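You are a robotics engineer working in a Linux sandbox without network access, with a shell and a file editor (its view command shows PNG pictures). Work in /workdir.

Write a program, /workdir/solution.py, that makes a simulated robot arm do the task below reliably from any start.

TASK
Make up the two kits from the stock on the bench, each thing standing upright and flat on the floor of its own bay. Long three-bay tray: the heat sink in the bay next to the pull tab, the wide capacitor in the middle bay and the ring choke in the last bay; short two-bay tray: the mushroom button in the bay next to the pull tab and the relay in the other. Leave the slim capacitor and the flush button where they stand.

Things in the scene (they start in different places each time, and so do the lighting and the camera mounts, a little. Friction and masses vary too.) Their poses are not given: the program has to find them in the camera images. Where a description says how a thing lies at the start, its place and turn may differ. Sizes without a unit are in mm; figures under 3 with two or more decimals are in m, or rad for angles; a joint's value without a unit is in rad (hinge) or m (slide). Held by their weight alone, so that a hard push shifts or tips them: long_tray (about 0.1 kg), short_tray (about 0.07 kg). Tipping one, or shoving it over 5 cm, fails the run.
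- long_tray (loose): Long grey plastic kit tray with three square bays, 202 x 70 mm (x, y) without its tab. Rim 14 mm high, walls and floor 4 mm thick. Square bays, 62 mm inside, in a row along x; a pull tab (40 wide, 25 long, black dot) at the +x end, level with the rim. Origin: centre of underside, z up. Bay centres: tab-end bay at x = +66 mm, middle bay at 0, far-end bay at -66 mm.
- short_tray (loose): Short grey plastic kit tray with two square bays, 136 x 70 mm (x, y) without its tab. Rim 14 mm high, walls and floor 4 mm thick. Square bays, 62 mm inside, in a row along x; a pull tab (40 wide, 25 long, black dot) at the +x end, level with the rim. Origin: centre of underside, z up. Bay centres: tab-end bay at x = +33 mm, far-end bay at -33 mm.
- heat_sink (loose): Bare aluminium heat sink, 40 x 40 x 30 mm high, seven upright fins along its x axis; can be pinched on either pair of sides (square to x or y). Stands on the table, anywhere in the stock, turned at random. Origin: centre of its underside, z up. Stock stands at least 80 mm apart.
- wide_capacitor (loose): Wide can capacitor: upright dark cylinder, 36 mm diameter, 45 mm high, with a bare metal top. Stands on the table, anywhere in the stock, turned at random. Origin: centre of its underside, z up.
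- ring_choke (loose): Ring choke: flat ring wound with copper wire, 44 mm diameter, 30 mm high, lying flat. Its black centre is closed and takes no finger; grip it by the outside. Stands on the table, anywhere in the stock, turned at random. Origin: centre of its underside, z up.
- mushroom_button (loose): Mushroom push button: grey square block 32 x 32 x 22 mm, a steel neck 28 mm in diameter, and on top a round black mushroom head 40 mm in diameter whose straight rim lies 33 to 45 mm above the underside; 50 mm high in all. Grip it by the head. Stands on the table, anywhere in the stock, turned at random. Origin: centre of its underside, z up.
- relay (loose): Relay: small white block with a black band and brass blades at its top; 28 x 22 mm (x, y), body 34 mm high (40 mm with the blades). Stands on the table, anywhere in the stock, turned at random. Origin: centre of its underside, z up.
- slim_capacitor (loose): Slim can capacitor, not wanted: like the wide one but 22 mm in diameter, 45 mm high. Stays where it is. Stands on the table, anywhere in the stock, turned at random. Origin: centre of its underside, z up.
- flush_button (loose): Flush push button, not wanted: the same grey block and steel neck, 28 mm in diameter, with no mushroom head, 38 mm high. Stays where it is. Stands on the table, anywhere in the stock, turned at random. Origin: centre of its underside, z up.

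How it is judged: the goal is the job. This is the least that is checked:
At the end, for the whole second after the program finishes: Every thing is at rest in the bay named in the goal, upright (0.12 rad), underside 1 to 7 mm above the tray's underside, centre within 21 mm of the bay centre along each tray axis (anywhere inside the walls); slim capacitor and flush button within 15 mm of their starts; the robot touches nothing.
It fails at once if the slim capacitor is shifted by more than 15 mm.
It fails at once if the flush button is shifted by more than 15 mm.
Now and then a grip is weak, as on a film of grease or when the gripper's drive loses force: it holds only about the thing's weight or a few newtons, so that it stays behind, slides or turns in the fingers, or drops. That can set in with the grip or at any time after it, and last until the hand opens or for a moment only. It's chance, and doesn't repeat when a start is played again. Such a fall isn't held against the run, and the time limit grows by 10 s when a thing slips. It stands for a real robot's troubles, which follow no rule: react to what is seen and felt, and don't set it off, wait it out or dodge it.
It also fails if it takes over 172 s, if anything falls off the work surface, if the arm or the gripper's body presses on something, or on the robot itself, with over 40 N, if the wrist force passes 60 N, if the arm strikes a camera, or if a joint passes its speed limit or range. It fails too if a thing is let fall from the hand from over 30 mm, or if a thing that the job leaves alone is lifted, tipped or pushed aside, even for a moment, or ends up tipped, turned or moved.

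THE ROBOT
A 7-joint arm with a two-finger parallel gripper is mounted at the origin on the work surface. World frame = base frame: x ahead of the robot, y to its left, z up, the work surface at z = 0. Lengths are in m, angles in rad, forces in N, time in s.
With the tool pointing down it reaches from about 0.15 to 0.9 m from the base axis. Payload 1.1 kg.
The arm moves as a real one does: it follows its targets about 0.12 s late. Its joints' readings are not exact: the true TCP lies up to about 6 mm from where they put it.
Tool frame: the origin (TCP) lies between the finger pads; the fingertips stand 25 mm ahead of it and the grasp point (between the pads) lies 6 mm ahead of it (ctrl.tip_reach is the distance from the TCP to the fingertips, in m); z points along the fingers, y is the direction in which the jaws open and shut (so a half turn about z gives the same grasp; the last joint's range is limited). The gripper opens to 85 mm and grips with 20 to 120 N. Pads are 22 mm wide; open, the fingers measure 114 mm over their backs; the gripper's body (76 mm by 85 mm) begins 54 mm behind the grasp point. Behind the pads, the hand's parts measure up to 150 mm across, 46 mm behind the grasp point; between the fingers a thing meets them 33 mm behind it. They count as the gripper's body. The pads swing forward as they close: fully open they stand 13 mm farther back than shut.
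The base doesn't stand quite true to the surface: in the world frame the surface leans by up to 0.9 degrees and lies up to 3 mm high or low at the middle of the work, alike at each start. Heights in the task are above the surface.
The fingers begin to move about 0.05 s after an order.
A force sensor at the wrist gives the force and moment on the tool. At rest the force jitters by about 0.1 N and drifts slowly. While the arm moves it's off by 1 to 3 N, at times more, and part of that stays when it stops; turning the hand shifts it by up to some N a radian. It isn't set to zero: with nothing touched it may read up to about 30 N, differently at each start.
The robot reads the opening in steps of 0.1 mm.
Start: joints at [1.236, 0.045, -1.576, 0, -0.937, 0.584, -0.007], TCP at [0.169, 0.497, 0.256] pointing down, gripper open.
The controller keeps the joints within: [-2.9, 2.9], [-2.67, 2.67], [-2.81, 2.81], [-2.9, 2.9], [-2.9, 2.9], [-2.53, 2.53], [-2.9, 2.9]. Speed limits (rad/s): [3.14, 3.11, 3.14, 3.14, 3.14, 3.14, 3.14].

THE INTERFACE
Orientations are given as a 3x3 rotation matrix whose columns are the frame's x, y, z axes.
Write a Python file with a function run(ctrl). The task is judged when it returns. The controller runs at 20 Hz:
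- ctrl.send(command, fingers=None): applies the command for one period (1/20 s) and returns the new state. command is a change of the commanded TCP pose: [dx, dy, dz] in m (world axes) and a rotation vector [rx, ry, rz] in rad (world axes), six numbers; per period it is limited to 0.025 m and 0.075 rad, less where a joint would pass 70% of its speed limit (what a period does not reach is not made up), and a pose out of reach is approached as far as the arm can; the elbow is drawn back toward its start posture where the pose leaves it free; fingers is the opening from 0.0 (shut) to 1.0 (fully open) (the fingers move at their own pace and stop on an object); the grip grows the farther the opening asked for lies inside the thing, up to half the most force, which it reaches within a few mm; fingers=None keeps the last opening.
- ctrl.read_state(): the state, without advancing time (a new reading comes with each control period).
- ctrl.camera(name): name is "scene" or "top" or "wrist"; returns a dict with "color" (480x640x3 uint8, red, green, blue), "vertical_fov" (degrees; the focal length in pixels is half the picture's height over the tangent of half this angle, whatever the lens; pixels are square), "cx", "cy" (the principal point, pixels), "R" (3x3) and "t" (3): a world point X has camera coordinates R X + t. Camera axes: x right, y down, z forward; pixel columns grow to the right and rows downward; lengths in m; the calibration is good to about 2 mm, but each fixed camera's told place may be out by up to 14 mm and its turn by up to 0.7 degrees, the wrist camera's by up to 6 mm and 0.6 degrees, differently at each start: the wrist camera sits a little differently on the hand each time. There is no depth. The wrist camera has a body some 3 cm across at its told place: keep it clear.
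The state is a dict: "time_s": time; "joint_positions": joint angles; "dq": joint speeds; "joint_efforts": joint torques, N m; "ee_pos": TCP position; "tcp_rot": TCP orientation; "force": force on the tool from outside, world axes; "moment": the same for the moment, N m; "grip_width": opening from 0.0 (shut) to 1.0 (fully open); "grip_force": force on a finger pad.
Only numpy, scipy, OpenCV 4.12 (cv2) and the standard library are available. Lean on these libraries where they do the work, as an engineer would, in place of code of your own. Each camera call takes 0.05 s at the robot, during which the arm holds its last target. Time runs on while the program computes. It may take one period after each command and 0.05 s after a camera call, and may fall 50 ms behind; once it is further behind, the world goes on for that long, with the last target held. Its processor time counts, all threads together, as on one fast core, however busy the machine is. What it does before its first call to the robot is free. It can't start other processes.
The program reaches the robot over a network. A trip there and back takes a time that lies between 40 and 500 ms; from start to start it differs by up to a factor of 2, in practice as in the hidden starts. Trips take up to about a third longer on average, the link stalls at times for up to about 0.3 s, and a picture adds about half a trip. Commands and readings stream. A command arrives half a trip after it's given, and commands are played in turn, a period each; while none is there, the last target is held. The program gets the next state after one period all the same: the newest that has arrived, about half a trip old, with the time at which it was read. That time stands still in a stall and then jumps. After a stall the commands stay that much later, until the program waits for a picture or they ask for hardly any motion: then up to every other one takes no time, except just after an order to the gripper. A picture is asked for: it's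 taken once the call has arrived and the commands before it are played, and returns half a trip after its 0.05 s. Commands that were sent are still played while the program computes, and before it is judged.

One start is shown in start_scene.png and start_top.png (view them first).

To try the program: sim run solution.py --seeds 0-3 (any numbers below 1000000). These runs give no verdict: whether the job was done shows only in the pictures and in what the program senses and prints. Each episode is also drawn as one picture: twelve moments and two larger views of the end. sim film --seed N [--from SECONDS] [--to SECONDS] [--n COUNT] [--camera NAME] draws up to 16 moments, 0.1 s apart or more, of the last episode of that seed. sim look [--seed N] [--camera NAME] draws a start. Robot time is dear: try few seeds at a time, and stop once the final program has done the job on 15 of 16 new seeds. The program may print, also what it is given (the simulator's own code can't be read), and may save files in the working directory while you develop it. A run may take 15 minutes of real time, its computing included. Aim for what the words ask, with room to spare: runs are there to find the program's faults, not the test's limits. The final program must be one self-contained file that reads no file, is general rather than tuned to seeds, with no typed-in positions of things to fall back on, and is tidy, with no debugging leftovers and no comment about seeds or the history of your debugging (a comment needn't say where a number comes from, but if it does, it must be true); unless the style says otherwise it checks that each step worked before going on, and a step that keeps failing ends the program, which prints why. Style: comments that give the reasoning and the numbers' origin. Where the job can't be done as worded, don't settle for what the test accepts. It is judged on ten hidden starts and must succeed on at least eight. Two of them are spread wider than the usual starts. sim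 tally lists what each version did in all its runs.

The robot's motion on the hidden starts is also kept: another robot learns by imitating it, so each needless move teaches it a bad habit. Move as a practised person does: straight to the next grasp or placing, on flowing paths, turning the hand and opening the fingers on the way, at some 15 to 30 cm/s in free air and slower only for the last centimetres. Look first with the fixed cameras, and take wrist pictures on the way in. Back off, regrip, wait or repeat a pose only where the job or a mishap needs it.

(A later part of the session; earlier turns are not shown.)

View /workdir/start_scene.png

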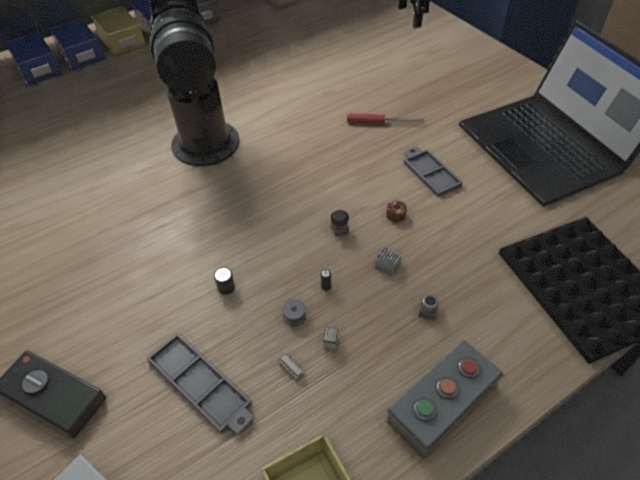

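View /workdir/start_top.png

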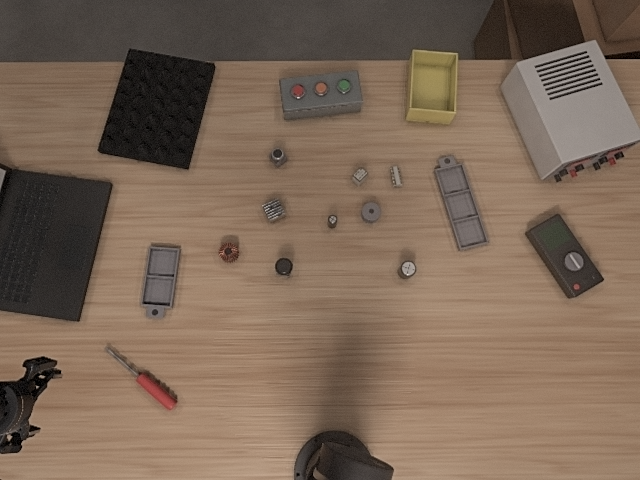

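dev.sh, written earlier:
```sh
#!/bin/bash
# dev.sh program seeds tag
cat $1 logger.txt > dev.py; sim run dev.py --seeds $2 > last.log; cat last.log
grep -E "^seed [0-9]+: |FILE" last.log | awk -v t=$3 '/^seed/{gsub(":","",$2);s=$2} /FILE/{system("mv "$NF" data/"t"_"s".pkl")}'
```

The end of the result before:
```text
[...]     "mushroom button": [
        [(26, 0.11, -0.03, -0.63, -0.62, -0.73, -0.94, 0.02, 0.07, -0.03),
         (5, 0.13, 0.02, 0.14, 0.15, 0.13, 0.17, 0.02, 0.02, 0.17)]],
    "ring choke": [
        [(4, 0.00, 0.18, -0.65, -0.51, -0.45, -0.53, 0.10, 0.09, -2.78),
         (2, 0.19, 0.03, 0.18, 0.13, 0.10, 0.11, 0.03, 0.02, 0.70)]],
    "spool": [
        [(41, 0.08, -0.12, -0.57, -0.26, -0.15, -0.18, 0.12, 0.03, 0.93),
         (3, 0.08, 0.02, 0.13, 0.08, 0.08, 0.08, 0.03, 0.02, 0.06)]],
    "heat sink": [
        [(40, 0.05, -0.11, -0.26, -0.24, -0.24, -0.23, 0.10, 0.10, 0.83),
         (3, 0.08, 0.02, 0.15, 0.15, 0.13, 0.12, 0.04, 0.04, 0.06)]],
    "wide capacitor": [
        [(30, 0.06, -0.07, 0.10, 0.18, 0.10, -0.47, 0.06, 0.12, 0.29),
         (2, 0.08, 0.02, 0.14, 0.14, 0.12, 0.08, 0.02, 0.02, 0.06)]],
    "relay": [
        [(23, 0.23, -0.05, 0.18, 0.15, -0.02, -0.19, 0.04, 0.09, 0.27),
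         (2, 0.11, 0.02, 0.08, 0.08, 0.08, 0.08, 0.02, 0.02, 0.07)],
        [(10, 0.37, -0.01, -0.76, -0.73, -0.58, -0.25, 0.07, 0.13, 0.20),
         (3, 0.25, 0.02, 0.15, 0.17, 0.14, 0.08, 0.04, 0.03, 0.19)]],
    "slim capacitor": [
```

```bash
cd /workdir && cat > t20.py <<'E'
from t18 import *
ims=[]
def show(v,nm,xy,reach,j):
    th=test(j,v,nm,xy,reach);q=th.kind
    p=v.project(np.c_[placed(q.outline,th.yaw)[0],q.outline[:,5]]+th.face);c=p.mean(0)
    im=cv2.resize(cv2.getRectSubPix(v.rgb[...,::-1].copy(),(150,150),tuple(c)),None,fx=3,fy=3,interpolation=cv2.INTER_CUBIC)
    for a in (p-c)*3+225: cv2.circle(im,tuple(a.astype(int)),2,(0,255,0),-1)
    ims.append(im)
for n,L in dict(e3_3=[(3,'heat sink')],e4_6=[(16,'relay'),(15,'relay'),(27,'heat sink')],e4_4=[(14,'relay'),(15,'relay')]).items():
    j,V=load(n)
    for i,nm in L: show(V[i],nm,V[i].tcp[:2],.06,j)
j,V=load('b_14')
for v in at('b_14',[14.1,22.8,35.7,46.9]): show(v,'relay',v.tcp[:2]+v.tool[:2,0]*(v.tcp[2]>.12)*.03,.05,j)
grid(ims,4,'m2.png')
E
python3 t20.py
```

View /workdir/m2.png

```text
   54.4 find heat sink [ 0.1 -2.9] [0.67, 0.68, 0.19] 1.83 0.0
   106.3 find relay [-2.7  1.9] [0.75, 0.19, 0.73, 0.52] -0.03 0.0
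   106.3 find relay [-26.8  48.3] [0.65, 0.08, 0.75, 0.31] 1.53 0.0
   106.3 find heat sink [-10.    2.1] [0.33, 0.68, 0.44] 2.24 0.0
   97.7 find relay [-19.2  41.9] [0.48, 0.09, 0.57, 0.69] 1.2 0.0
   97.7 find relay [-0.4  1.8] [0.52, 0.49, 0.26, 0.5] 1.2 0.0
   99.9 find relay [-12.1   2.2] [0.31, 0.84, 0.43, 0.11] 1.24 0.0
   99.9 find relay [1.3 2.2] [0.26, 0.81, 0.56, 0.49] 1.26 0.0
   99.9 find relay [0.3 1.5] [0.41, 0.19, 0.47, 0.26] 2.07 0.0
   99.9 find relay [ 3.6 -8.1] [0.63, 0.86, 0.51, 0.44] 0.51 0.0
```

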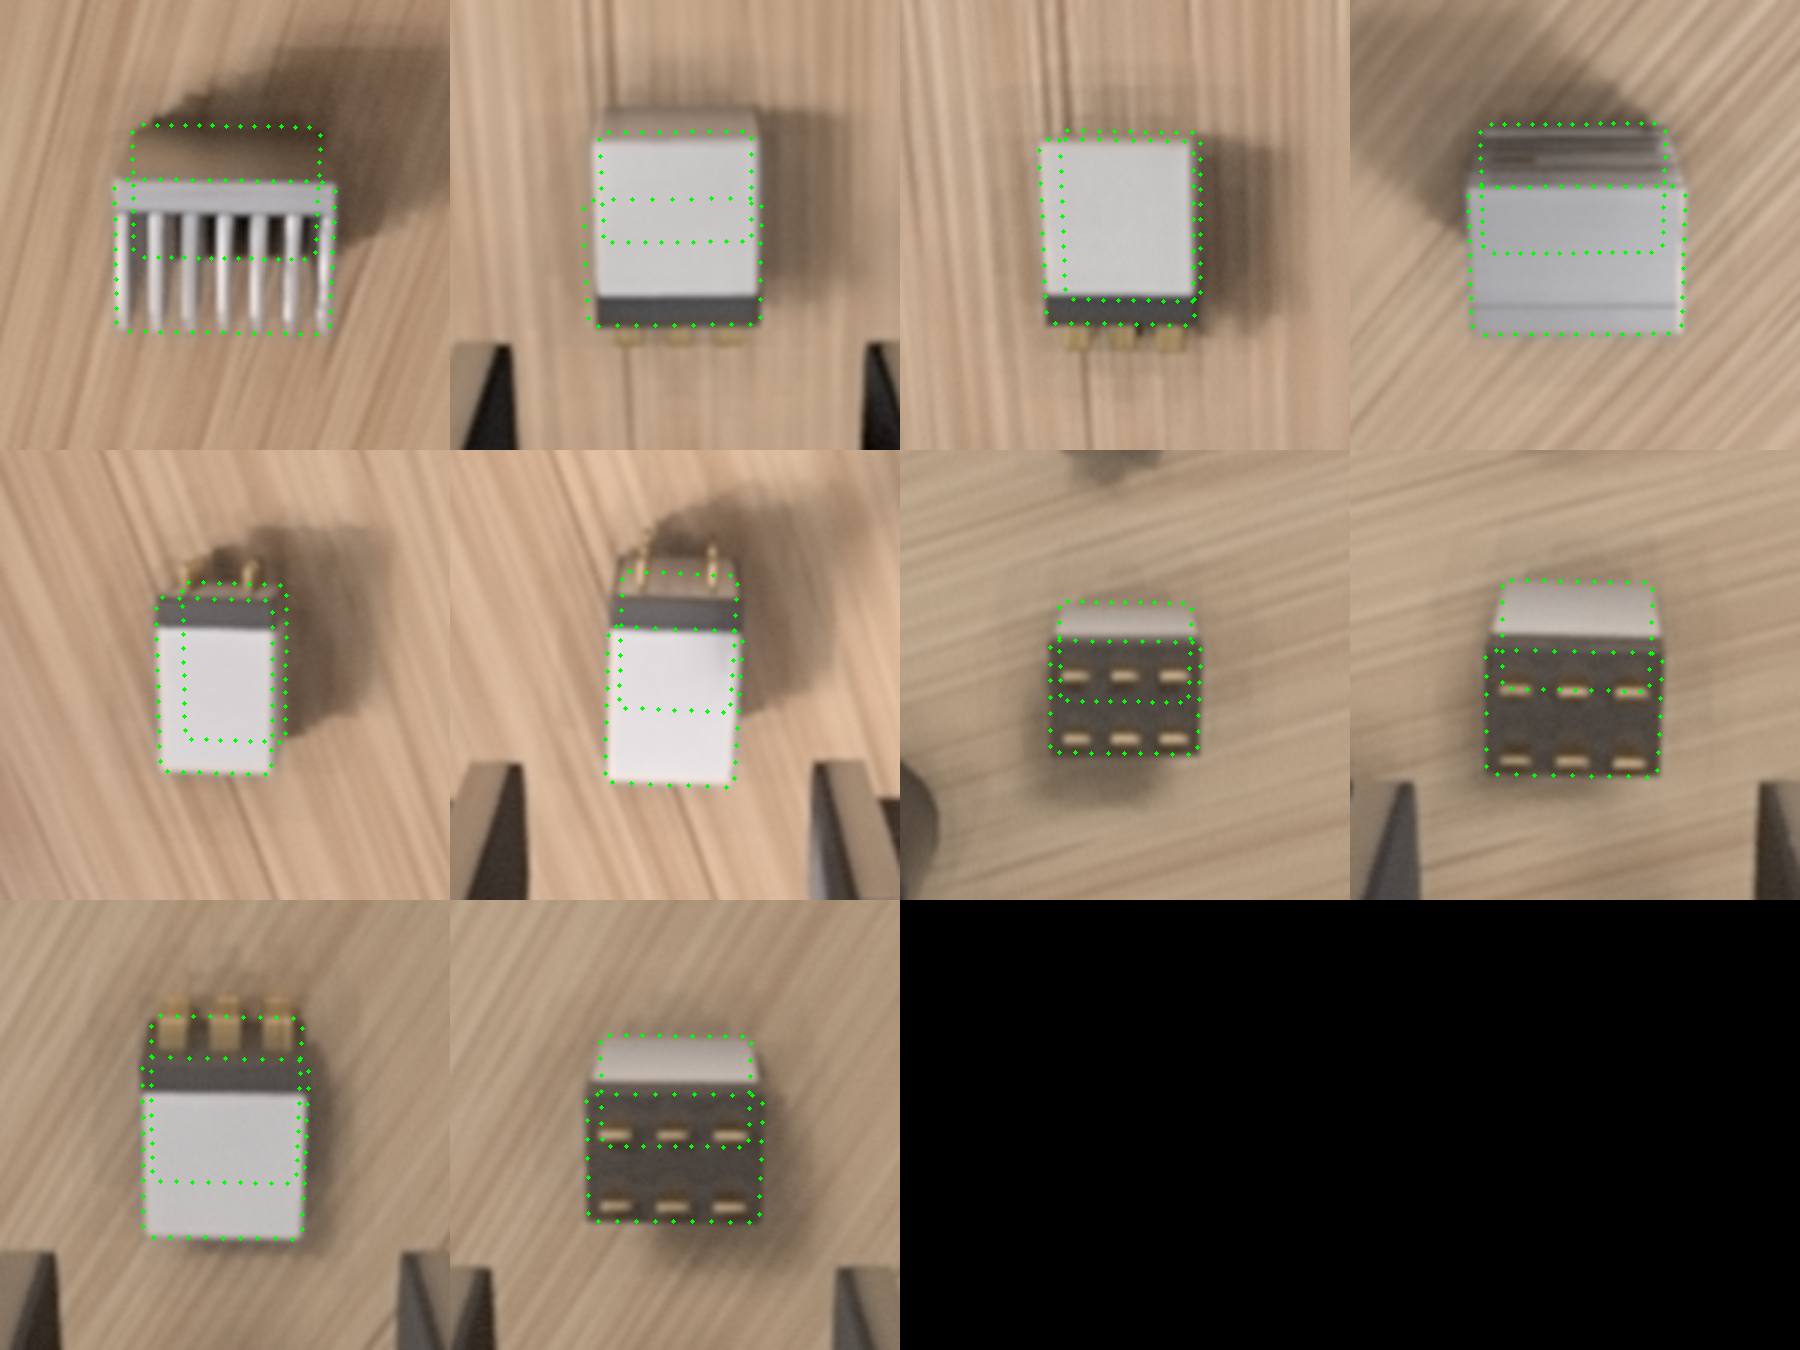

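```bash
cd /workdir && python3 - <<'E'
from sub import sub
sub('src/c_view.py',('''    return bool(np.percentile(cv2.morphologyEx(blur(patch, 0.8), cv2.MORPH_BLACKHAT, disc(9)), 95) > 0.17)
''','''    padded = np.pad(blur(patch, 0.8), 9, mode="edge")  # so that a broad band cut off by the border is no line
    return bool(np.percentile(cv2.morphologyEx(padded, cv2.MORPH_BLACKHAT, disc(9))[9:-9, 9:-9], 95) > 0.17)
'''))
sub('src/b_things.py',("grip=0.016, foot=0.015),","grip=0.016, foot=0.015, handicap=-0.04),"))
sub('src/f_task.py',('''            # Under full force the pads give, so the opening reads 1 to 3 mm less than the width.
            if not -0.005 < arm.opening - width < 0.003:
                thing.mistaken.append(thing.kind)
                break
''','''            # Under full force the pads give, so the opening reads 1 to 3 mm less than the width.
            if not -0.005 < arm.opening - width < 0.003:
                thing.mistaken.append(thing.kind)
                break
'''))
E
python3 build.py; python3 t20.py; python3 t11.py | head -60; python3 t13.py
cat > t21.py <<'E'
from t11 import *
import solution as S, runpy
vals=[]
old=S.is_marked
def m(patch):
    padded = np.pad(blur(patch, 0.8), 9, mode="edge")
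    v=np.percentile(cv2.morphologyEx(padded, cv2.MORPH_BLACKHAT, disc(9))[9:-9, 9:-9], 95);print('%.2f'%v,end=' ');return old(patch)
S.is_marked=m
runpy.run_path('t11.py',run_name='__main__')
E
python3 t21.py | cut -c1-150
```

```text
   54.4 find heat sink [ 0.1 -2.9] [0.67, 0.72, 0.19] 1.83 0.0
   106.3 find relay [-2.3  1.8] [0.4, 0.19, 0.73, 0.52] 1.54 0.0
   106.3 find relay [-26.8  48.3] [0.3, 0.08, 0.75, 0.56] 1.53 0.0
   106.3 find heat sink [-10.    2.1] [0.33, 0.72, 0.44] 2.24 0.0
   97.7 find relay [-19.2  41.9] [0.48, 0.09, 0.57, 0.69] 1.2 0.0
   97.7 find relay [-0.3  2.2] [0.52, 0.14, 0.51, 0.75] 1.19 0.0
   99.9 find relay [-12.1   2.2] [0.31, 0.84, 0.43, 0.36] 1.24 0.0
   99.9 find relay [1.3 2.2] [0.26, 0.81, 0.56, 0.49] 1.26 0.0
   99.9 find relay [0.3 1.5] [0.41, 0.19, 0.72, 0.51] 2.07 0.0
   99.9 find relay [ 3.6 -8.1] [0.63, 0.86, 0.51, 0.44] 0.51 0.0
e3_3 3   54.4 find heat sink [ 0.1 -2.9] [0.67, 0.72, 0.19] 1.83 0.0
e3_3 9   54.4 find wide capacitor [-0.4  0.8] [0.27, 0.84, 0.4] 1.77 0.0
e3_3 16   54.4 find ring choke [3.3 3.9] [0.46, 0.68, 0.61] 0.18 0.0
e4_4 3   97.7 find wide capacitor [-16.2  44.7] [0.36, 0.75, 0.49] 1.13 0.0
e4_4 4   97.7 find wide capacitor [-0.6  5.7] [0.32, 0.73, 0.45] 1.14 0.0
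e4_4 7   97.7 find wide capacitor [-2.2 -0.7] [0.63, 0.41, 0.76] 0.0 0.0
e4_4 14   97.7 find relay [-19.2  41.9] [0.48, 0.09, 0.57, 0.69] 1.2 0.0
e4_4 25   97.7 find mushroom button [-23.  -9.] [0.45, 0.84] 1.73 0.0
e4_6 3   106.3 find wide capacitor [-18.8  43.5] [0.35, 0.47, 0.48] 0.0 0.0
e4_6 4   106.3 find wide capacitor [-5.1  6.2] [0.26, 0.86, 0.39] 1.29 0.0
e4_6 8   106.3 find wide capacitor [ 0.2 -0.2] [1.03, 0.58, 0.56] 0.0 0.0
e4_6 16   106.3 find relay [-2.3  1.8] [0.4, 0.19, 0.73, 0.52] 1.54 0.0
e4_6 19   106.3 find relay [-0.4 -7.5] [0.79, 0.85, 0.29, 0.22] 3.12 0.0
e4_6 27   106.3 find heat sink [-10.    2.1] [0.33, 0.72, 0.44] 2.24 0.0
e4_6 28   106.3 find heat sink [-0.  -0.5] [0.34, 0.72, 0.46] 2.24 0.0
e4_6 31   106.3 find heat sink [ 1.2 -3.4] [0.84, 0.67, 0.37] 0.65 0.0
in trays
2 bench   43.3 find mushroom button [-10.5  -6.5] [0.87, 0.55] 0.0 0.0
2 bench   43.3 find heat sink [4.5 0.3] [0.91, 0.68, 0.41] 2.18 0.0
2 bench   43.3 find relay [ 6.6 -6.6] [0.81, 0.89, 0.35, 0.27] 1.84 0.0
2 tray   43.3 find heat sink [0.6 0.5] [0.83, 0.78, 0.36] 3.0 0.004
2 bench   43.3 find wide capacitor [3.8 2.9] [1.03, 0.45, 0.56] 0.0 0.0
2 tray   43.3 find wide capacitor [-0.2 -3.3] [0.76, 0.61, 0.29] 0.0 0.004
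2 bench   43.3 find ring choke [ 3.5 -3.7] [0.94, 0.67, 0.49] -0.0 0.0
3 bench   36.3 find heat sink [3.7 2.2] [0.85, 0.64, 0.31] 2.89 0.0
3 bench   36.3 find mushroom button [-1.6 -2.9] [0.88, 0.62] -0.0 0.0
3 bench   36.3 find relay [-3.4  3.3] [0.92, 0.33, 0.43, 0.3] 1.85 0.0
3 tray   36.3 find heat sink [  2.8 -11.5] [0.83, 0.74, 0.28] 0.19 0.004
3 bench   36.3 find wide capacitor [1.6 0.5] [1.01, 0.58, 0.54] 0.0 0.0
3 tray   36.3 find wide capacitor [ 1.4 -2.1] [0.76, 0.58, 0.29] 0.0 0.004
3 bench   36.3 find ring choke [ 2.8 -0.4] [0.92, 0.64, 0.47] 0.0 0.0
5 bench   40.9 find wide capacitor [ 2.8 -5.5] [0.94, 0.6, 0.47] 0.0 0.0
5 bench   40.9 find relay [0.  2.5] [0.96, 0.62, 0.21, 0.39] 1.64 0.0
5 tray   40.9 find relay [0.3 0.6] [0.84, 0.27, 0.28, 0.37] 1.74 0.004
5 bench   40.9 find mushroom button [ 1.  -4.7] [0.97, 0.56] 0.0 0.0
5 tray   40.9 find wide capacitor [-3.7  1.1] [0.81, 0.58, 0.34] -0.0 0.004
5 bench   40.9 find ring choke [ 6.4 -2.6] [0.93, 0.65, 0.48] -0.0 0.0
5 bench   40.9 find heat sink [7.7 3.8] [0.87, 0.67, 0.4] 0.43 0.0
6 bench   40.2 find ring choke [ 4.5 -3.2] [0.92, 0.6, 0.47] -0.0 0.0
6 bench   40.2 find wide capacitor [-1.5  3.3] [0.98, 0.51, 0.51] 0.0 0.0
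6 bench   40.2 find mushroom button [6.7 0.9] [0.95, 0.6] 0.0 0.0
6 bench   40.2 find relay [12.4 -3.7] [0.86, 0.92, 0.3, 0.25] 1.77 0.0
6 bench   40.2 find heat sink [ 6.1 -4.2] [0.94, 0.69, 0.42] 1.6 0.0
7 bench   36.5 find ring choke [ 5.  -3.8] [0.89, 0.59, 0.44] -0.0 0.0
7 bench   36.5 find heat sink [2.4 1.6] [0.88, 0.69, 0.39] 1.53 0.0
7 bench   36.5 find mushroom button [-3.1  2. ] [0.88, 0.6] -0.0 0.0
7 bench   36.5 find relay [-0.8 -5. ] [0.94, 0.59, 0.45, 0.33] 2.09 0.0
7 tray   36.5 find heat sink [0.4 0.1] [0.85, 0.75, 0.3] 1.75 0.004
7 bench   36.5 find wide capacitor [-8.  -5.5] [1.04, 0.49, 0.57] 0.0 0.0
   85.8 find wide capacitor [4.6 5.3] [0.57, 0.8, 0.7] 0.1 0.0
   162.5 find wide capacitor [ 48.5 -27.8] [0.35, 0.84, 0.48] 1.7 0.0
   162.5 find wide capacitor [-0.5 -5.1] [0.32, 0.81, 0.45] 1.69 0.0
   162.5 find ring choke [ 1.8 -2.8] [0.93, 0.64, 0.48] 0.0 0.0
   162.5 find ring choke [-32.2 -31.8] [0.64, 0.55, 0.79] -0.0 0.0
   162.5 find ring choke [-19.5  -8.1] [0.61, 0.61, 0.76] -0.0 0.0
   162.5 find ring choke [ 1.2 -6.7] [0.67, 0.58, 0.82] 0.0 0.0
   162.5 find ring choke [ 4.6 -3.4] [0.61, 0.63, 0.76] -0.0 0.0
   162.5 find ring choke [-0.8  0.4] [0.94, 0.64, 0.49] 0.0 0.0
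e3_3 30.89 0.92    54.4 find heat sink [ 0.1 -2.9] [0.67, 0.72, 0.19] 1.83 0.0
e3_3 90.08 0.08    54.4 find wide capacitor [-0.4  0.8] [0.27, 0.84, 0.4] 1.77 0.0
e3_3 16   54.4 find ring choke [3.3 3.9] [0.46, 0.68, 0.61] 0.18 0.0
e4_4 30.05 0.05    97.7 find wide capacitor [-16.2  44.7] [0.36, 0.75, 0.49] 1.13 0.0
e4_4 40.07 0.07    97.7 find wide capacitor [-0.6  5.7] [0.32, 0.73, 0.45] 1.14 0.0
e4_4 70.05 0.05    97.7 find wide capacitor [-2.2 -0.7] [0.63, 0.41, 0.76] 0.0 0.0
e4_4 140.00 0.02 0.00 0.00    97.7 find relay [-19.2  41.9] [0.48, 0.09, 0.57, 0.69] 1.2 0.0
e4_4 25   97.7 find mushroom button [-23.  -9.] [0.45, 0.84] 1.73 0.0
e4_6 30.12 0.12    106.3 find wide capacitor [-18.8  43.5] [0.35, 0.47, 0.48] 0.0 0.0
e4_6 40.10 0.10    106.3 find wide capacitor [-5.1  6.2] [0.26, 0.86, 0.39] 1.29 0.0
e4_6 80.39 0.39    106.3 find wide capacitor [ 0.2 -0.2] [1.03, 0.58, 0.56] 0.0 0.0
e4_6 160.01 0.01 0.00 0.00    106.3 find relay [-2.3  1.8] [0.4, 0.19, 0.73, 0.52] 1.54 0.0
e4_6 190.76 0.25 0.41 0.46    106.3 find relay [-0.4 -7.5] [0.79, 0.85, 0.29, 0.22] 3.12 0.0
e4_6 270.05 0.01    106.3 find heat sink [-10.    2.1] [0.33, 0.72, 0.44] 2.24 0.0
e4_6 280.04 0.04    106.3 find heat sink [-0.  -0.5] [0.34, 0.72, 0.46] 2.24 0.0
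e4_6 310.49 0.48    106.3 find heat sink [ 1.2 -3.4] [0.84, 0.67, 0.37] 0.65 0.0
in trays
2 bench   43.3 find mushroom button [-10.5  -6.5] [0.87, 0.55] 0.0 0.0
2 bench0.88 0.82    43.3 find heat sink [4.5 0.3] [0.91, 0.68, 0.41] 2.18 0.0
2 bench0.26 0.34 0.23 0.27    43.3 find relay [ 6.6 -6.6] [0.81, 0.89, 0.35, 0.27] 1.84 0.0
2 tray0.34 0.34    43.3 find heat sink [0.6 0.5] [0.83, 0.78, 0.36] 3.0 0.004
2 bench0.35 0.35    43.3 find wide capacitor [3.8 2.9] [1.03, 0.45, 0.56] 0.0 0.0
2 tray0.38 0.38    43.3 find wide capacitor [-0.2 -3.3] [0.76, 0.61, 0.29] 0.0 0.004
2 bench   43.3 find ring choke [ 3.5 -3.7] [0.94, 0.67, 0.49] -0.0 0.0
3 bench0.79 0.78    36.3 find heat sink [3.7 2.2] [0.85, 0.64, 0.31] 2.89 0.0
3 bench   36.3 find mushroom button [-1.6 -2.9] [0.88, 0.62] -0.0 0.0
3 bench0.33 0.07 0.67 0.71    36.3 find relay [-3.4  3.3] [0.92, 0.33, 0.43, 0.3] 1.85 0.0
3 tray1.01 0.99    36.3 find heat sink [  2.8 -11.5] [0.83, 0.74, 0.28] 0.19 0.004
3 bench0.40 0.40    36.3 find wide capacitor [1.6 0.5] [1.01, 0.58, 0.54] 0.0 0.0
3 tray0.37 0.37    36.3 find wide capacitor [ 1.4 -2.1] [0.76, 0.58, 0.29] 0.0 0.004
3 bench   36.3 find ring choke [ 2.8 -0.4] [0.92, 0.64, 0.47] 0.0 0.0
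5 bench0.38 0.38    40.9 find wide capacitor [ 2.8 -5.5] [0.94, 0.6, 0.47] 0.0 0.0
5 bench0.25 0.29 0.25 0.22    40.9 find relay [0.  2.5] [0.96, 0.62, 0.21, 0.39] 1.64 0.0
5 tray0.23 0.07 0.21 0.19    40.9 find relay [0.3 0.6] [0.84, 0.27, 0.28, 0.37] 1.74 0.004
5 bench   40.9 find mushroom button [ 1.  -4.7] [0.97, 0.56] 0.0 0.0
5 tray0.38 0.38    40.9 find wide capacitor [-3.7  1.1] [0.81, 0.58, 0.34] -0.0 0.004
5 bench   40.9 find ring choke [ 6.4 -2.6] [0.93, 0.65, 0.48] -0.0 0.0
5 bench0.50 0.50    40.9 find heat sink [7.7 3.8] [0.87, 0.67, 0.4] 0.43 0.0
6 bench   40.2 find ring choke [ 4.5 -3.2] [0.92, 0.6, 0.47] -0.0 0.0
6 bench0.31 0.31    40.2 find wide capacitor [-1.5  3.3] [0.98, 0.51, 0.51] 0.0 0.0
6 bench   40.2 find mushroom button [6.7 0.9] [0.95, 0.6] 0.0 0.0
6 bench0.60 0.36 0.35 0.53    40.2 find relay [12.4 -3.7] [0.86, 0.92, 0.3, 0.25] 1.77 0.0
6 bench0.60 0.59    40.2 find heat sink [ 6.1 -4.2] [0.94, 0.69, 0.42] 1.6 0.0
7 bench   36.5 find ring choke [ 5.  -3.8] [0.89, 0.59, 0.44] -0.0 0.0
7 bench0.74 0.74    36.5 find heat sink [2.4 1.6] [0.88, 0.69, 0.39] 1.53 0.0
7 bench   36.5 find mushroom button [-3.1  2. ] [0.88, 0.6] -0.0 0.0
7 bench0.19 0.20 0.56 0.62    36.5 find relay [-0.8 -5. ] [0.94, 0.59, 0.45, 0.33] 2.09 0.0
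7 tray0.90 0.90    36.5 find heat sink [0.4 0.1] [0.85, 0.75, 0.3] 1.75 0.004
7 bench0.33 0.33    36.5 find wide capacitor [-8.  -5.5] [1.04, 0.49, 0.57] 0.0 0.0
```

```bash
cd /workdir && python3 - <<'E'
from sub import sub
sub('src/c_view.py',('''    """Whether a face shows thin dark lines; the stock's tops measure over 0.25, plain faces under 0.14."""''','''    """Whether a face shows thin dark lines; in practice pictures tops measured from 0.19, plain faces up to 0.12."""'''),("95) > 0.17)","95) > 0.16)"))
E
cat > build.py <<'E'
s=''.join(open('src/'+f).read() for f in ('a_head.py','b_things.py','c_view.py','d_survey.py','e_arm.py'))
s=s.replace('#LOOKS\n',open('src/looks.txt').read()+'\n')
open('core.py','w').write(s)
s+=open('src/f_task.py').read()
open('dbg.py','w').write(s)
open('solution.py','w').write(''.join(l for l in s.splitlines(True) if not l.rstrip().endswith('#DBG')))
E
python3 build.py; awk 'length>112{print FILENAME": "FNR": "length}' solution.py; python3 -m pyflakes solution.py 2>&1 | head; sed -n '/^LOOKS/,/^class Thing/p' solution.py | tail -20; cat dev.sh drop.txt; ./dev.sh dbg.py 14 h
```

```text
solution.py: 354: 117
solution.py: 1185: 114
         (2, 0.08, 0.02, 0.14, 0.14, 0.12, 0.08, 0.02, 0.02, 0.06)]],
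    "relay": [
        [(23, 0.23, -0.05, 0.18, 0.15, -0.02, -0.19, 0.04, 0.09, 0.27),
         (2, 0.11, 0.02, 0.08, 0.08, 0.08, 0.08, 0.02, 0.02, 0.07)],
        [(10, 0.37, -0.01, -0.76, -0.73, -0.58, -0.25, 0.07, 0.13, 0.20),
         (3, 0.25, 0.02, 0.15, 0.17, 0.14, 0.08, 0.04, 0.03, 0.19)]],
    "slim capacitor": [
        [(15, 0.17, 0.00, 0.06, -0.28, -0.37, -0.16, 0.17, 0.12, -0.04),
         (2, 0.17, 0.02, 0.19, 0.14, 0.08, 0.08, 0.03, 0.02, 0.16)]],
    "terminal strip": [
        [(23, 1.16, -0.04, 0.24, 0.02, -0.12, -0.09, 0.09, 0.09, 0.37),
         (2, 0.08, 0.02, 0.08, 0.08, 0.08, 0.08, 0.02, 0.02, 0.07)]],
}

def standing(name):
    return [KINDS[name], BLACK_RELAY] if name == "relay" else [KINDS[name]]


@dataclass(eq=False)
class Thing:
#!/bin/bash
# dev.sh program seeds tag
cat $1 logger.txt > dev.py; sim run dev.py --seeds $2 > last.log; cat last.log
grep -E "^seed [0-9]+: |FILE" last.log | awk -v t=$3 '/^seed/{gsub(":","",$2);s=$2} /FILE/{system("mv "$NF" data/"t"_"s".pkl")}'

_carry=Job.transfer
def transfer(self,thing,hang,xy,yaw,underside):
    """dev: let go part of the way, once per thing"""
    u=DROPS.pop(thing.name,None);arm=self.arm;step=arm.step;start=arm.pose.copy();n=[0]
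    def s(pose,opening=None):
        frac=np.linalg.norm(pose[:2]-start[:2])/np.linalg.norm(xy-start[:2])
        if u is not None and (n[0] or (frac>=u if u>0 else pose[2]-start[2]>.005)):
            n[0]+=1
            if n[0]==1: print('DROP',thing.name,round(arm.state['time_s'],1),round(pose[2]-hang,3))
            opening=self.width+.004 if n[0]<6 else self.width-SQUEEZE
        step(pose,opening)
    arm.step=s
    try: _carry(self,thing,hang,xy,yaw,underside)
    finally: arm.step=step
Job.transfer=transfer
seed 14: ran (37.91 s, 0.12 s of it while the program computed)
  peaks (forces smoothed over 0.04 s; joint_speed as a share of its limit): {'wrist_N': 24.22, 'joint_speed': 0.24}
  printed:
       3.8 find heat sink [ -1.6 -15.2] [0.59] 2.22 0.0
       5.3 grip 38.5 64.1
       shift 0 0.73 F 61.1
       7.6 tray [ 5.  -1.8  0. ] -0.022 0.66
       8.9 released shift 0 0.59 dz -0.0
       10.9 find relay [ 0.1 -2.4] [0.53, 0.71] 1.3 0.0
       12.3 grip 26.5 63.1
       shift 0 0.87 F 61.2
       14.6 tray [-2.3  1.9  0. ] -0.022 0.62
       15.8 released shift 0 0.71 dz -0.4
       17.7 find ring choke [ 9.3 -5.1] [0.86] -0.0 0.0
       19.1 grip 41.7 62.4
       shift 0 0.80 F 60.8
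       21.7 tray [-0.1 -2.1  0. ] 0.005 0.7
       22.9 released shift 0 0.75 dz -0.2
       24.6 find wide capacitor [ 6.  -0.8] [0.81] 0.0 0.0
       25.9 grip 34.2 61.3
       shift 0 0.85 F 59.7
       27.5 tray [-0.   0.9  0. ] -0.001 0.72
       28.7 released shift 0 0.79 dz -0.2
       30.5 find mushroom button [ 2.6 -3. ] [0.85] 0.0 0.0
       31.7 grip 37.3 60.5
       shift 0 0.77 F 60.1
       34.5 tray [-0.4 -0.5  0. ] 0.0 0.65
       35.7 released shift 0 0.79 dz -0.3
    Both kits are made up.
    FILE data/run_1799224461857708.pkl
seed 14 drawn, picture: /workdir/pics/film_44_14.png
1 run
```

View /workdir/pics/film_44_14.png

```bash
cd /workdir && cat t19.py; python3 t19.py h_14; python3 show.py h_14
```

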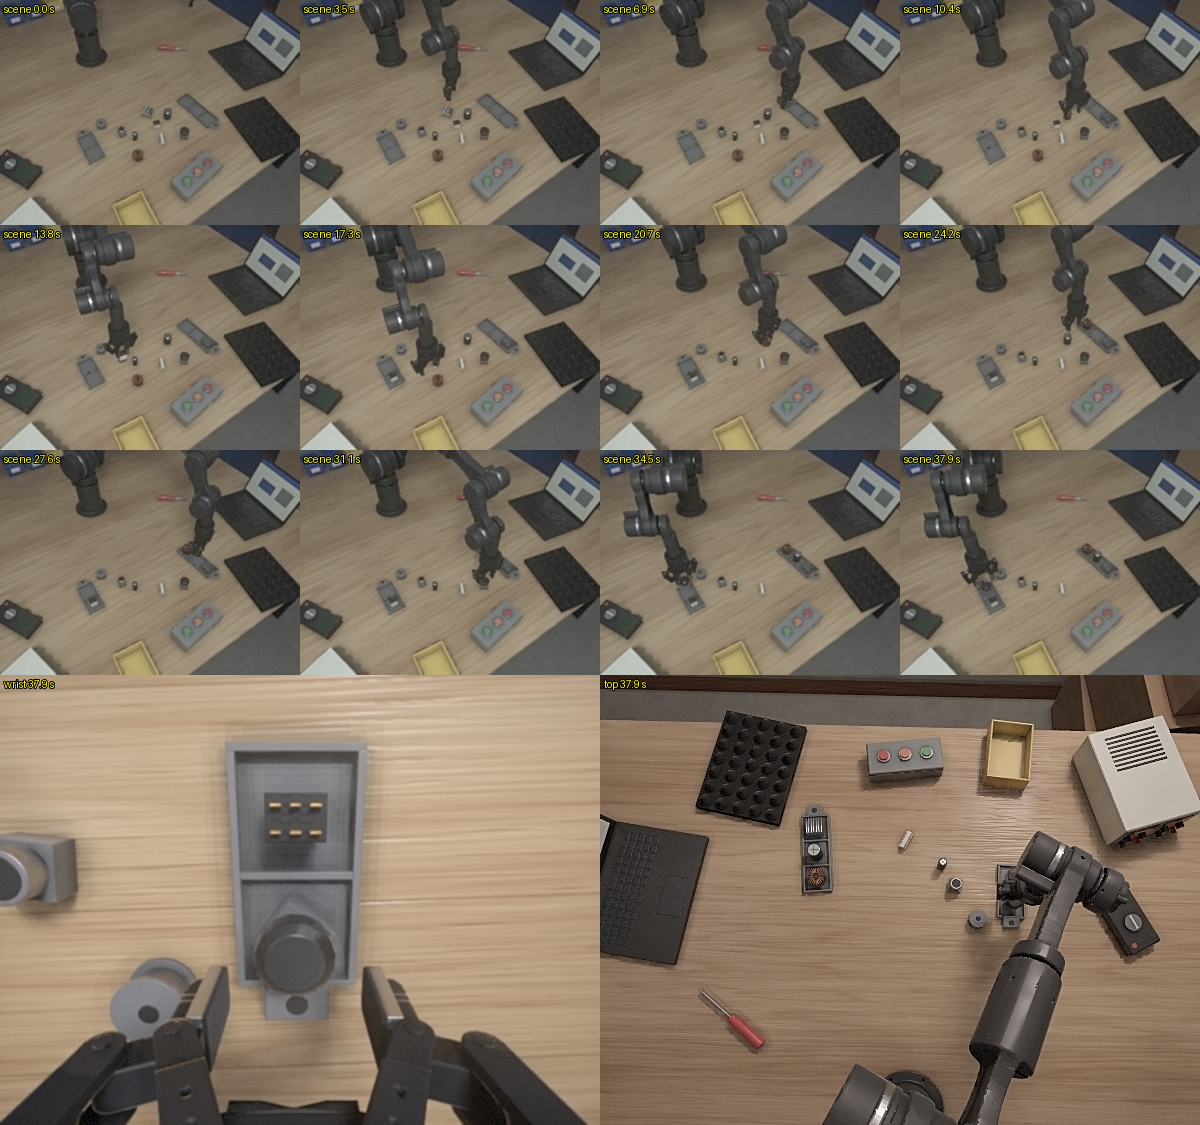

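```text
from t11 import *; import glob,io,contextlib,sys
R={};ims=[];Y=[]
runs=[f[5:-4] for f in sorted(glob.glob('data/[abcfg]_*.pkl'))]+['e1_0','e1_1','e5_9','e5_10','e5_11','e4_6','e4_4','e5_8']
for n in runs:
    j,V=load(n)
    for nm in KITS:
        th=j.things[nm];E=[]
        for v in V:
            d=np.linalg.norm(v.tcp[:2]-th.xy)
            if v.tcp[2]<.06 and d<.04: break
            p=v.project(th.face)
            if abs(v.tool[2,2])>.95 and v.tcp[2]>.075 and 150<p[0]<490 and 70<p[1]<(300 if d>.04 else 330):
                t=Thing(nm,KINDS[nm],th.xy.copy(),th.yaw);b=io.StringIO()
                with contextlib.redirect_stdout(b): ok=j.find(t,v,th.xy,.035)
                sc=max(eval(b.getvalue().split('] [')[1].split(']')[0]+','))
                E.append((t,v,sc,d<.04))
        if not E: continue
        med=np.median([e[0].xy for e in E],0)
        for t,v,sc,hov in E:
            err=np.linalg.norm(t.xy-med)*1e3;R.setdefault(nm,[]).append((err,sc,hov,len(E)))
            if hov and t.kind.period: Y.append((nm,n,round(float(wrap(t.yaw-th.yaw,np.pi if nm=='relay' else np.pi/2)),2)))
            if nm in sys.argv[1:] and (hov or err>3.5):
                q=t.kind;p=v.project(np.c_[placed(q.outline,t.yaw)[0],q.outline[:,5]]+t.face);c=p.mean(0)
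                im=cv2.resize(cv2.getRectSubPix(v.rgb[...,::-1].copy(),(120,120),tuple(c)),None,fx=1.65,fy=1.65,interpolation=cv2.INTER_CUBIC)
                for a in ((p-c)*1.65+99)[q.outline[:,5]>=0]: cv2.circle(im,tuple(a.astype(int)),1,(0,255,0),-1)
                cv2.putText(im,f'{n} {sc} {err:.0f}',(0,12),0,.5,(0,0,255));ims.append(im)
for nm,r in R.items():
    r=np.array(r);m=r[:,3]>1;print(nm,len(r),'err',np.sort(r[m,0])[-5:].round(1),'med',np.median(r[m,0]).round(1),'hover scores',np.sort(r[r[:,2]>0,1])[:4],'all',np.sort(r[:,1])[:3])
print([y for y in Y if abs(y[2])>.1])
if ims: grid(ims,10)
Traceback (most recent call last):
  File "/workdir/t19.py", line 15, in <module>
    sc=max(eval(b.getvalue().split('] [')[1].split(']')[0]+','))
                ~~~~~~~~~~~~~~~~~~~~~~~~~^^^
IndexError: list index out of range
```

```bash
cd /workdir && sed -i 's/import solution as S; from solution import/import dbg as S; from dbg import/' t11.py && sed -i 's/import solution as S/import dbg as S/' t21.py; python3 t18.py >/dev/null 2>&1; cat > t22.py <<'E'
from t18 import *
import sys
ims=[]
for n in ('h_14','b_14'):
  for v in at(n,[3.8]):
    q=KINDS['heat sink'];c=v.tcp[:2]
    m0=search(v,q.outline,np.r_[c,bench(c)+q.face],.035,q.yaws);m=refine(v,q.outline,m0);print(m0,m)
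    p=v.project(np.c_[placed(q.outline,m.yaw)[0],q.outline[:,5]]+m.centre);c=p.mean(0)
    for img in (v.rgb[...,::-1].copy(),cv2.cvtColor((v.maps[...,0]*170+60).clip(0,255).astype('u1'),8)):
        im=cv2.resize(cv2.getRectSubPix(img,(150,150),tuple(c)),None,fx=3,fy=3,interpolation=cv2.INTER_CUBIC)
        for a in (p-c)*3+225: cv2.circle(im,tuple(a.astype(int)),2,(0,255,0),-1)
        ims.append(im)
grid(ims,4,'m2.png')
E
python3 t22.py
```

View /workdir/m2.png

```text
Match(centre=array([0.497, 0.036, 0.027]), yaw=np.float64(2.2), score=np.float32(0.598948), visible=1.0) Match(centre=array([0.497, 0.036, 0.027]), yaw=np.float64(2.2154981338867827), score=np.float32(0.5880069), visible=np.float64(1.0))
Match(centre=array([0.497, 0.036, 0.027]), yaw=np.float64(0.6000000000000001), score=np.float32(0.6246691), visible=1.0) Match(centre=array([0.497, 0.036, 0.027]), yaw=np.float64(0.6473130779326439), score=np.float32(0.6551313), visible=np.float64(1.0))
```

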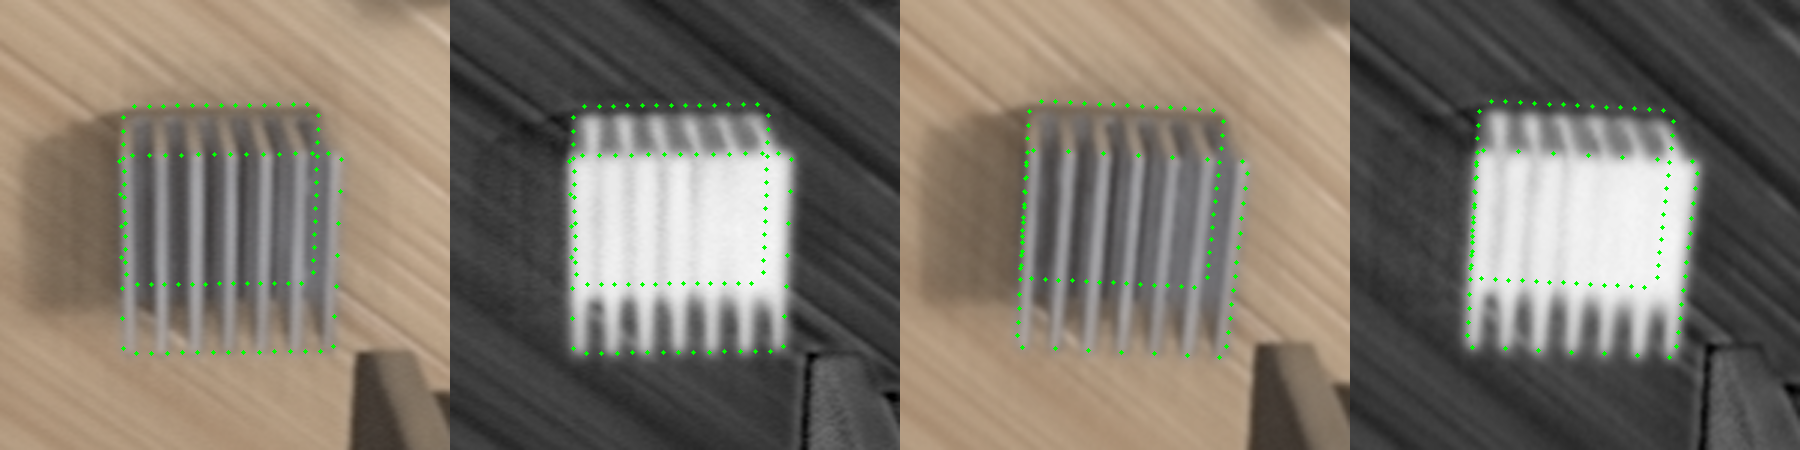

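```bash
cd /workdir && python3 - <<'E'
from sub import sub
sub('src/f_task.py',("SEEN = 0.5  # edge strength that counts as finding a thing; true outlines score 0.6 to 1\n",
"# Edge strengths that count as a find; in practice pictures true outlines scored about 0.6 or more.\nTHING_SEEN, TRAY_SEEN = 0.45, 0.5\n"),
("if score < SEEN - 0.1 * thing.disturbed:  # A fallen thing may lean on something, and fit less well.","if score < THING_SEEN - 0.05 * thing.disturbed:  # A fallen thing may lean, and so fit less well."),
("match.score > SEEN:","match.score > TRAY_SEEN:"),
('''        unexplained = [centre[:2] + (0 if self.survey_error is None else self.survey_error)
                       for centre, _ in small_items(View(arm.ctrl.camera("top"))) if outlying(centre) < 15]
        unexplained = [p for p in unexplained if all(np.linalg.norm(p - o.xy) > 0.03 for o in self.others(thing))]
''','''        seen = [centre[:2] + (0 if self.survey_error is None else self.survey_error)
                for centre, _ in small_items(View(arm.ctrl.camera("top"))) if outlying(centre) < 15]
        unexplained = [p for p in seen if all(np.linalg.norm(p - o.xy) > 0.03 for o in self.others(thing))]
'''))
sub('src/c_view.py',('''    """Whether a face shows thin dark lines; in practice pictures tops measured from 0.19, plain faces up to 0.12."""''','''    """Whether a face shows thin dark lines.

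    In practice pictures the stock's tops measured from 0.19, plain faces up to 0.12.
    """'''))
sub('src/b_things.py',("#LOOKS\n","#LOOKS\n\n"),('''def standing(name):
''','''def standing(name):
    """The kinds that an upright thing of this name may look like."""
'''))
E
python3 build.py; (cat dbg.py drop.txt; echo 'DROPS={"relay":.5,"heat sink":.4}') > exp5.py; ./dev.sh exp5.py 15 e6
```

```text
seed 15: ran (63.82 s, 0.6 s of it while the program computed)
  peaks (forces smoothed over 0.04 s; joint_speed as a share of its limit): {'wrist_N': 31.0, 'joint_speed': 0.67}
  printed:
       3.0 find mushroom button [-4.7 -9.9] [0.81] 0.0 0.0
       4.5 grip 37.5 58.3
       shift 0 0.87 F 60.1
       6.9 tray [-2.6  2.9  0. ] -0.023 0.65
       8.1 released shift 0 0.77 dz -0.2
       9.6 find relay [-0.7  3.2] [0.61, 0.67] 2.82 0.0
       10.9 grip 20.6 63.1
    DROP relay 11.7 0.054
    relay: it slipped from the fingers
       13.3 find relay [ 34.1 -33. ] [0.52, 0.19, 0.48, 0.75] 2.5 0.004
       14.8 find relay [ 2.4 -2. ] [0.58, 0.1, 0.48, 0.73] 2.51 0.004
       16.1 grip 20.1 62.4
    relay: it has fallen over, turning it up
       20.9 grip 20.7 61.9
       26.5 find relay [-1.  -4.1] [0.65, 0.84, 0.5, 0.44] 1.65 0.0
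       27.9 grip 27.3 26.4
    relay: the grip is weak (26 N), gripping afresh
       28.8 grip 27.3 25.2
    relay: the grip is weak (25 N), gripping afresh
       29.6 grip 26.7 59.3
       shift 0 0.78 F 58.8
       31.8 tray [1.2 0.3 0. ] -0.012 0.69
       34.3 released shift 0 0.60 dz -2.3
       36.4 find heat sink [-0.6  3.8] [0.71] 2.13 0.0
       37.7 grip 39.1 58.2
    DROP heat sink 38.7 0.039
    heat sink: it slipped from the fingers
       41.1 find heat sink [-12.6  58.5] [0.77, 0.51, 0.22] 2.59 0.0
       42.2 find heat sink [0.9 1. ] [0.85, 0.67, 0.28] 2.59 0.0
       43.5 grip 39.3 57.6
       shift 0 0.68 F 58.3
       45.3 tray [2.6 0.4 0. ] -0.017 0.62
       47.8 released shift 0 0.56 dz -2.2
       50.1 find wide capacitor [5.6 0.6] [0.8] 0.0 0.0
       51.4 grip 34.3 61.2
       shift 0 0.90 F 59.6
       53.9 tray [-1.2 -1.6  0. ] 0.003 0.68
       55.0 released shift 0 0.81 dz -0.6
       56.9 find ring choke [6.8 0.6] [0.88] -0.0 0.0
       58.2 grip 41.7 61.9
       shift 0 0.85 F 60.7
       60.5 tray [ 0.4 -1.6  0. ] -0.0 0.69
       61.6 released shift 0 0.74 dz -0.5
    Both kits are made up.
    FILE data/run_1799224558559207.pkl
seed 15 drawn, picture: /workdir/pics/film_45_15.png
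1 run
```

View /workdir/pics/film_45_15.png

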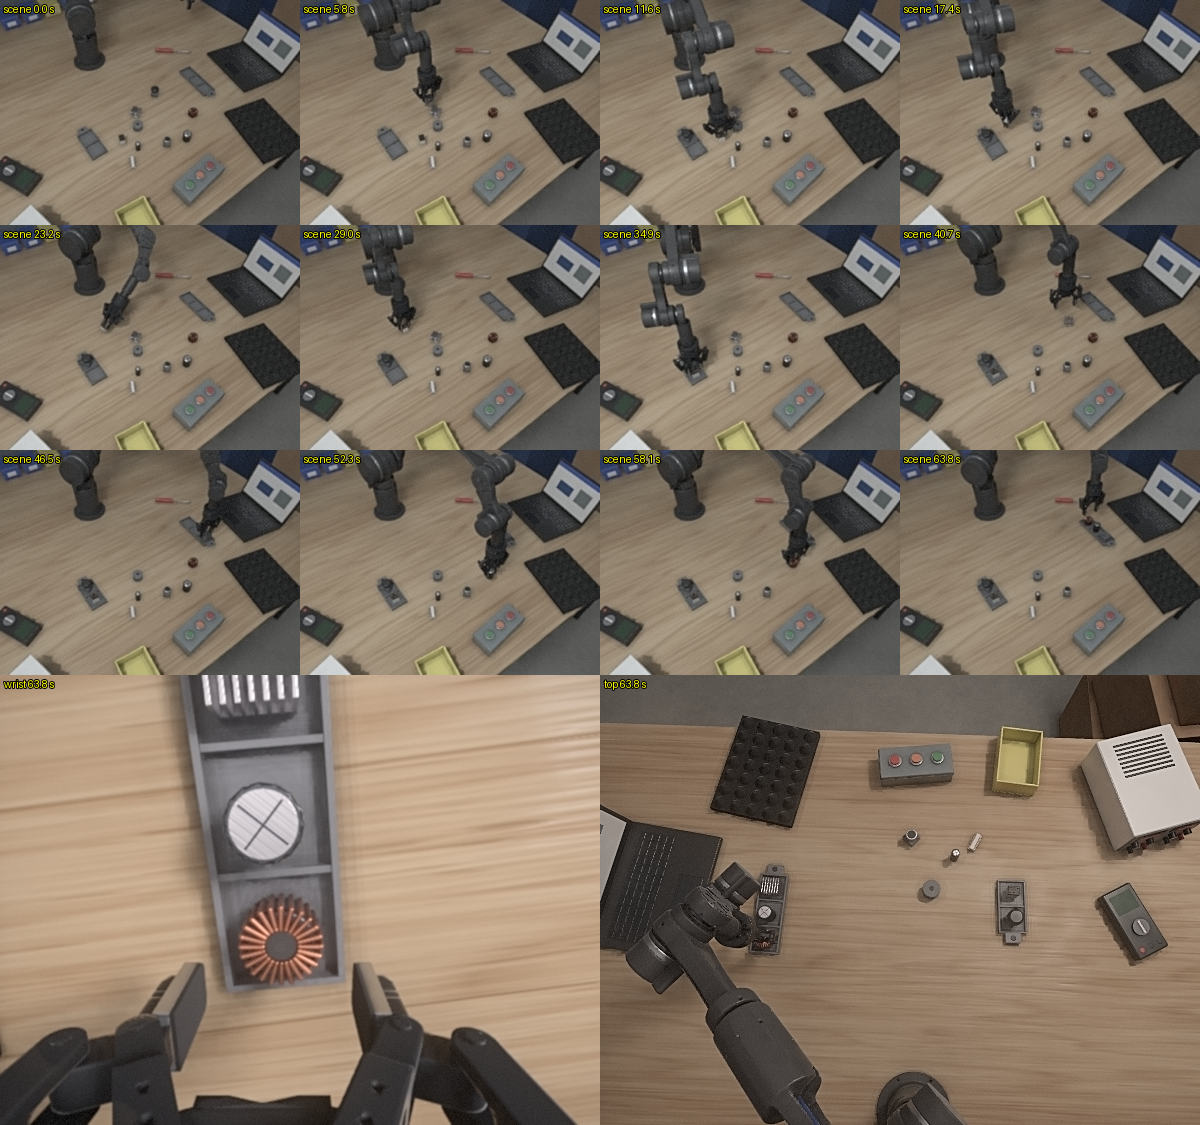

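```bash
cd /workdir && cat train.py | head -40; cat common.py
```

```text
from common import *
exec(''.join(open('src/'+f).read() for f in ('a_head.py','b_things.py','c_view.py','d_survey.py')))
import time,glob
N=len(glob.glob('looks/top_*'))
A=[];ty=[]
for i in range(N):
    t=time.time();v=View(top(i));it=small_items(v)
    try: tr=find_trays(v);ty.append([np.r_[a.xy,wrap(a.yaw-k*np.pi)] for k,a in enumerate(tr.values())])
    except Failure as e: print(i,e)
    A.append([(c,f,cv2.getRectSubPix(v.rgb,(32,32),tuple(v.project(c)))[...,::-1]) for c,f in it])
print('t',time.time()-t,np.bincount([len(a) for a in A]));ty=np.array(ty);print(ty.min(0),ty.max(0))
names=['flush button','mushroom button','ring choke','spool','heat sink','wide capacitor','relay','slim capacitor','terminal strip','relay']
mu,sd=pickle.load(open('mu.pkl','rb'));mu=np.c_[mu[:,[0,1,2,3,5,4,6,7,8]],np.zeros(10)];sd=np.c_[sd[:,[0,1,2,3,5,4,6,7,8]],np.ones(10)*9]
for it in range(5):
    G=[[] for _ in names];marg=[]
    for i,s in enumerate(A):
        if len(s)<9: print('few',i);continue
        X=np.array([a[1] for a in s]);z=(X[None]-mu[:,None])/sd[:,None]
        C=(3*np.log1p(z*z/5)).sum(2)+np.log(sd).sum(1)[:,None]+np.array([outlying(a[0]) for a in s])
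        C9=C[:9].copy();C9[6]=np.minimum(C[6],C[9])
        r,c=linear_sum_assignment(C9);tot=C9[r,c].sum();mm=[]
        for k,j in zip(r,c):
            G[9 if k==6 and C[9,j]<C[6,j] else k].append((C9[k,j],i,s[j]))
            D=C9.copy();D[k,j]=99;a,b=linear_sum_assignment(D);mm.append(D[a,b].sum()-tot)
        marg.append((round(float(min(mm)),1),i,names[np.argmin(mm)],len(s)))
    mu=np.array([np.median([a[2][1] for a in g],0) for g in G]);sd=np.array([np.std([a[2][1] for a in g],0) for g in G])
    sd=np.maximum(sd,[2,.08,.02,.08,.08,.08,.08,.02,.02,.06])
print(sorted(marg)[:12])
f=lambda v:'('+', '.join(('%.0f'%x if k==0 else '%.2f'%x).replace('-0.00','0.00') for k,x in enumerate(v))+')'
out=f'''# How each kind looks from above: the median and the spread of ten features,
# measured on overhead pictures of {N} practice starts.  They are the diameter
# (mm) and log elongation of the grey face; redness; brightness in four rings;
# roughness in two rings; and the greyness of the edge over that of the middle.
# The relay's top shows either white or black, so it has two entries.
LOOKS = {{
'''
for n in dict.fromkeys(names):
    out+=f'    "{n}": [\n'+''.join(f'        [{f(mu[k])},\n         {f(sd[k])}],\n' for k in range(10) if names[k]==n)[:-2]+'],\n'
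open('src/looks.txt','w').write(out+'}\n')
ims=[]
import pickle,cv2,numpy as np,os
np.set_printoptions(precision=3,suppress=True,linewidth=200)
L=lambda i:pickle.load(open(f'data/start_{i}.pkl','rb'))
from scipy.spatial.transform import Rotation as Rot
_c=[L(i)['top'] for i in range(17)]
_R=Rot.from_matrix([c['R'] for c in _c]).mean().as_matrix();_C=np.mean([-c['R'].T@c['t'] for c in _c],0)
def top(i):
    if i<17: return _c[i]
    return dict(_c[0],color=cv2.imread(f'looks/top_{i}.png')[...,::-1].copy(),R=_R,t=-_R@_C)
def grid(ims,n,fn='m.png'):
    ims=list(ims)
    while len(ims)%n: ims.append(ims[0]*0)
    cv2.imwrite(fn,np.vstack([np.hstack(ims[i:i+n]) for i in range(0,len(ims),n)]))
```

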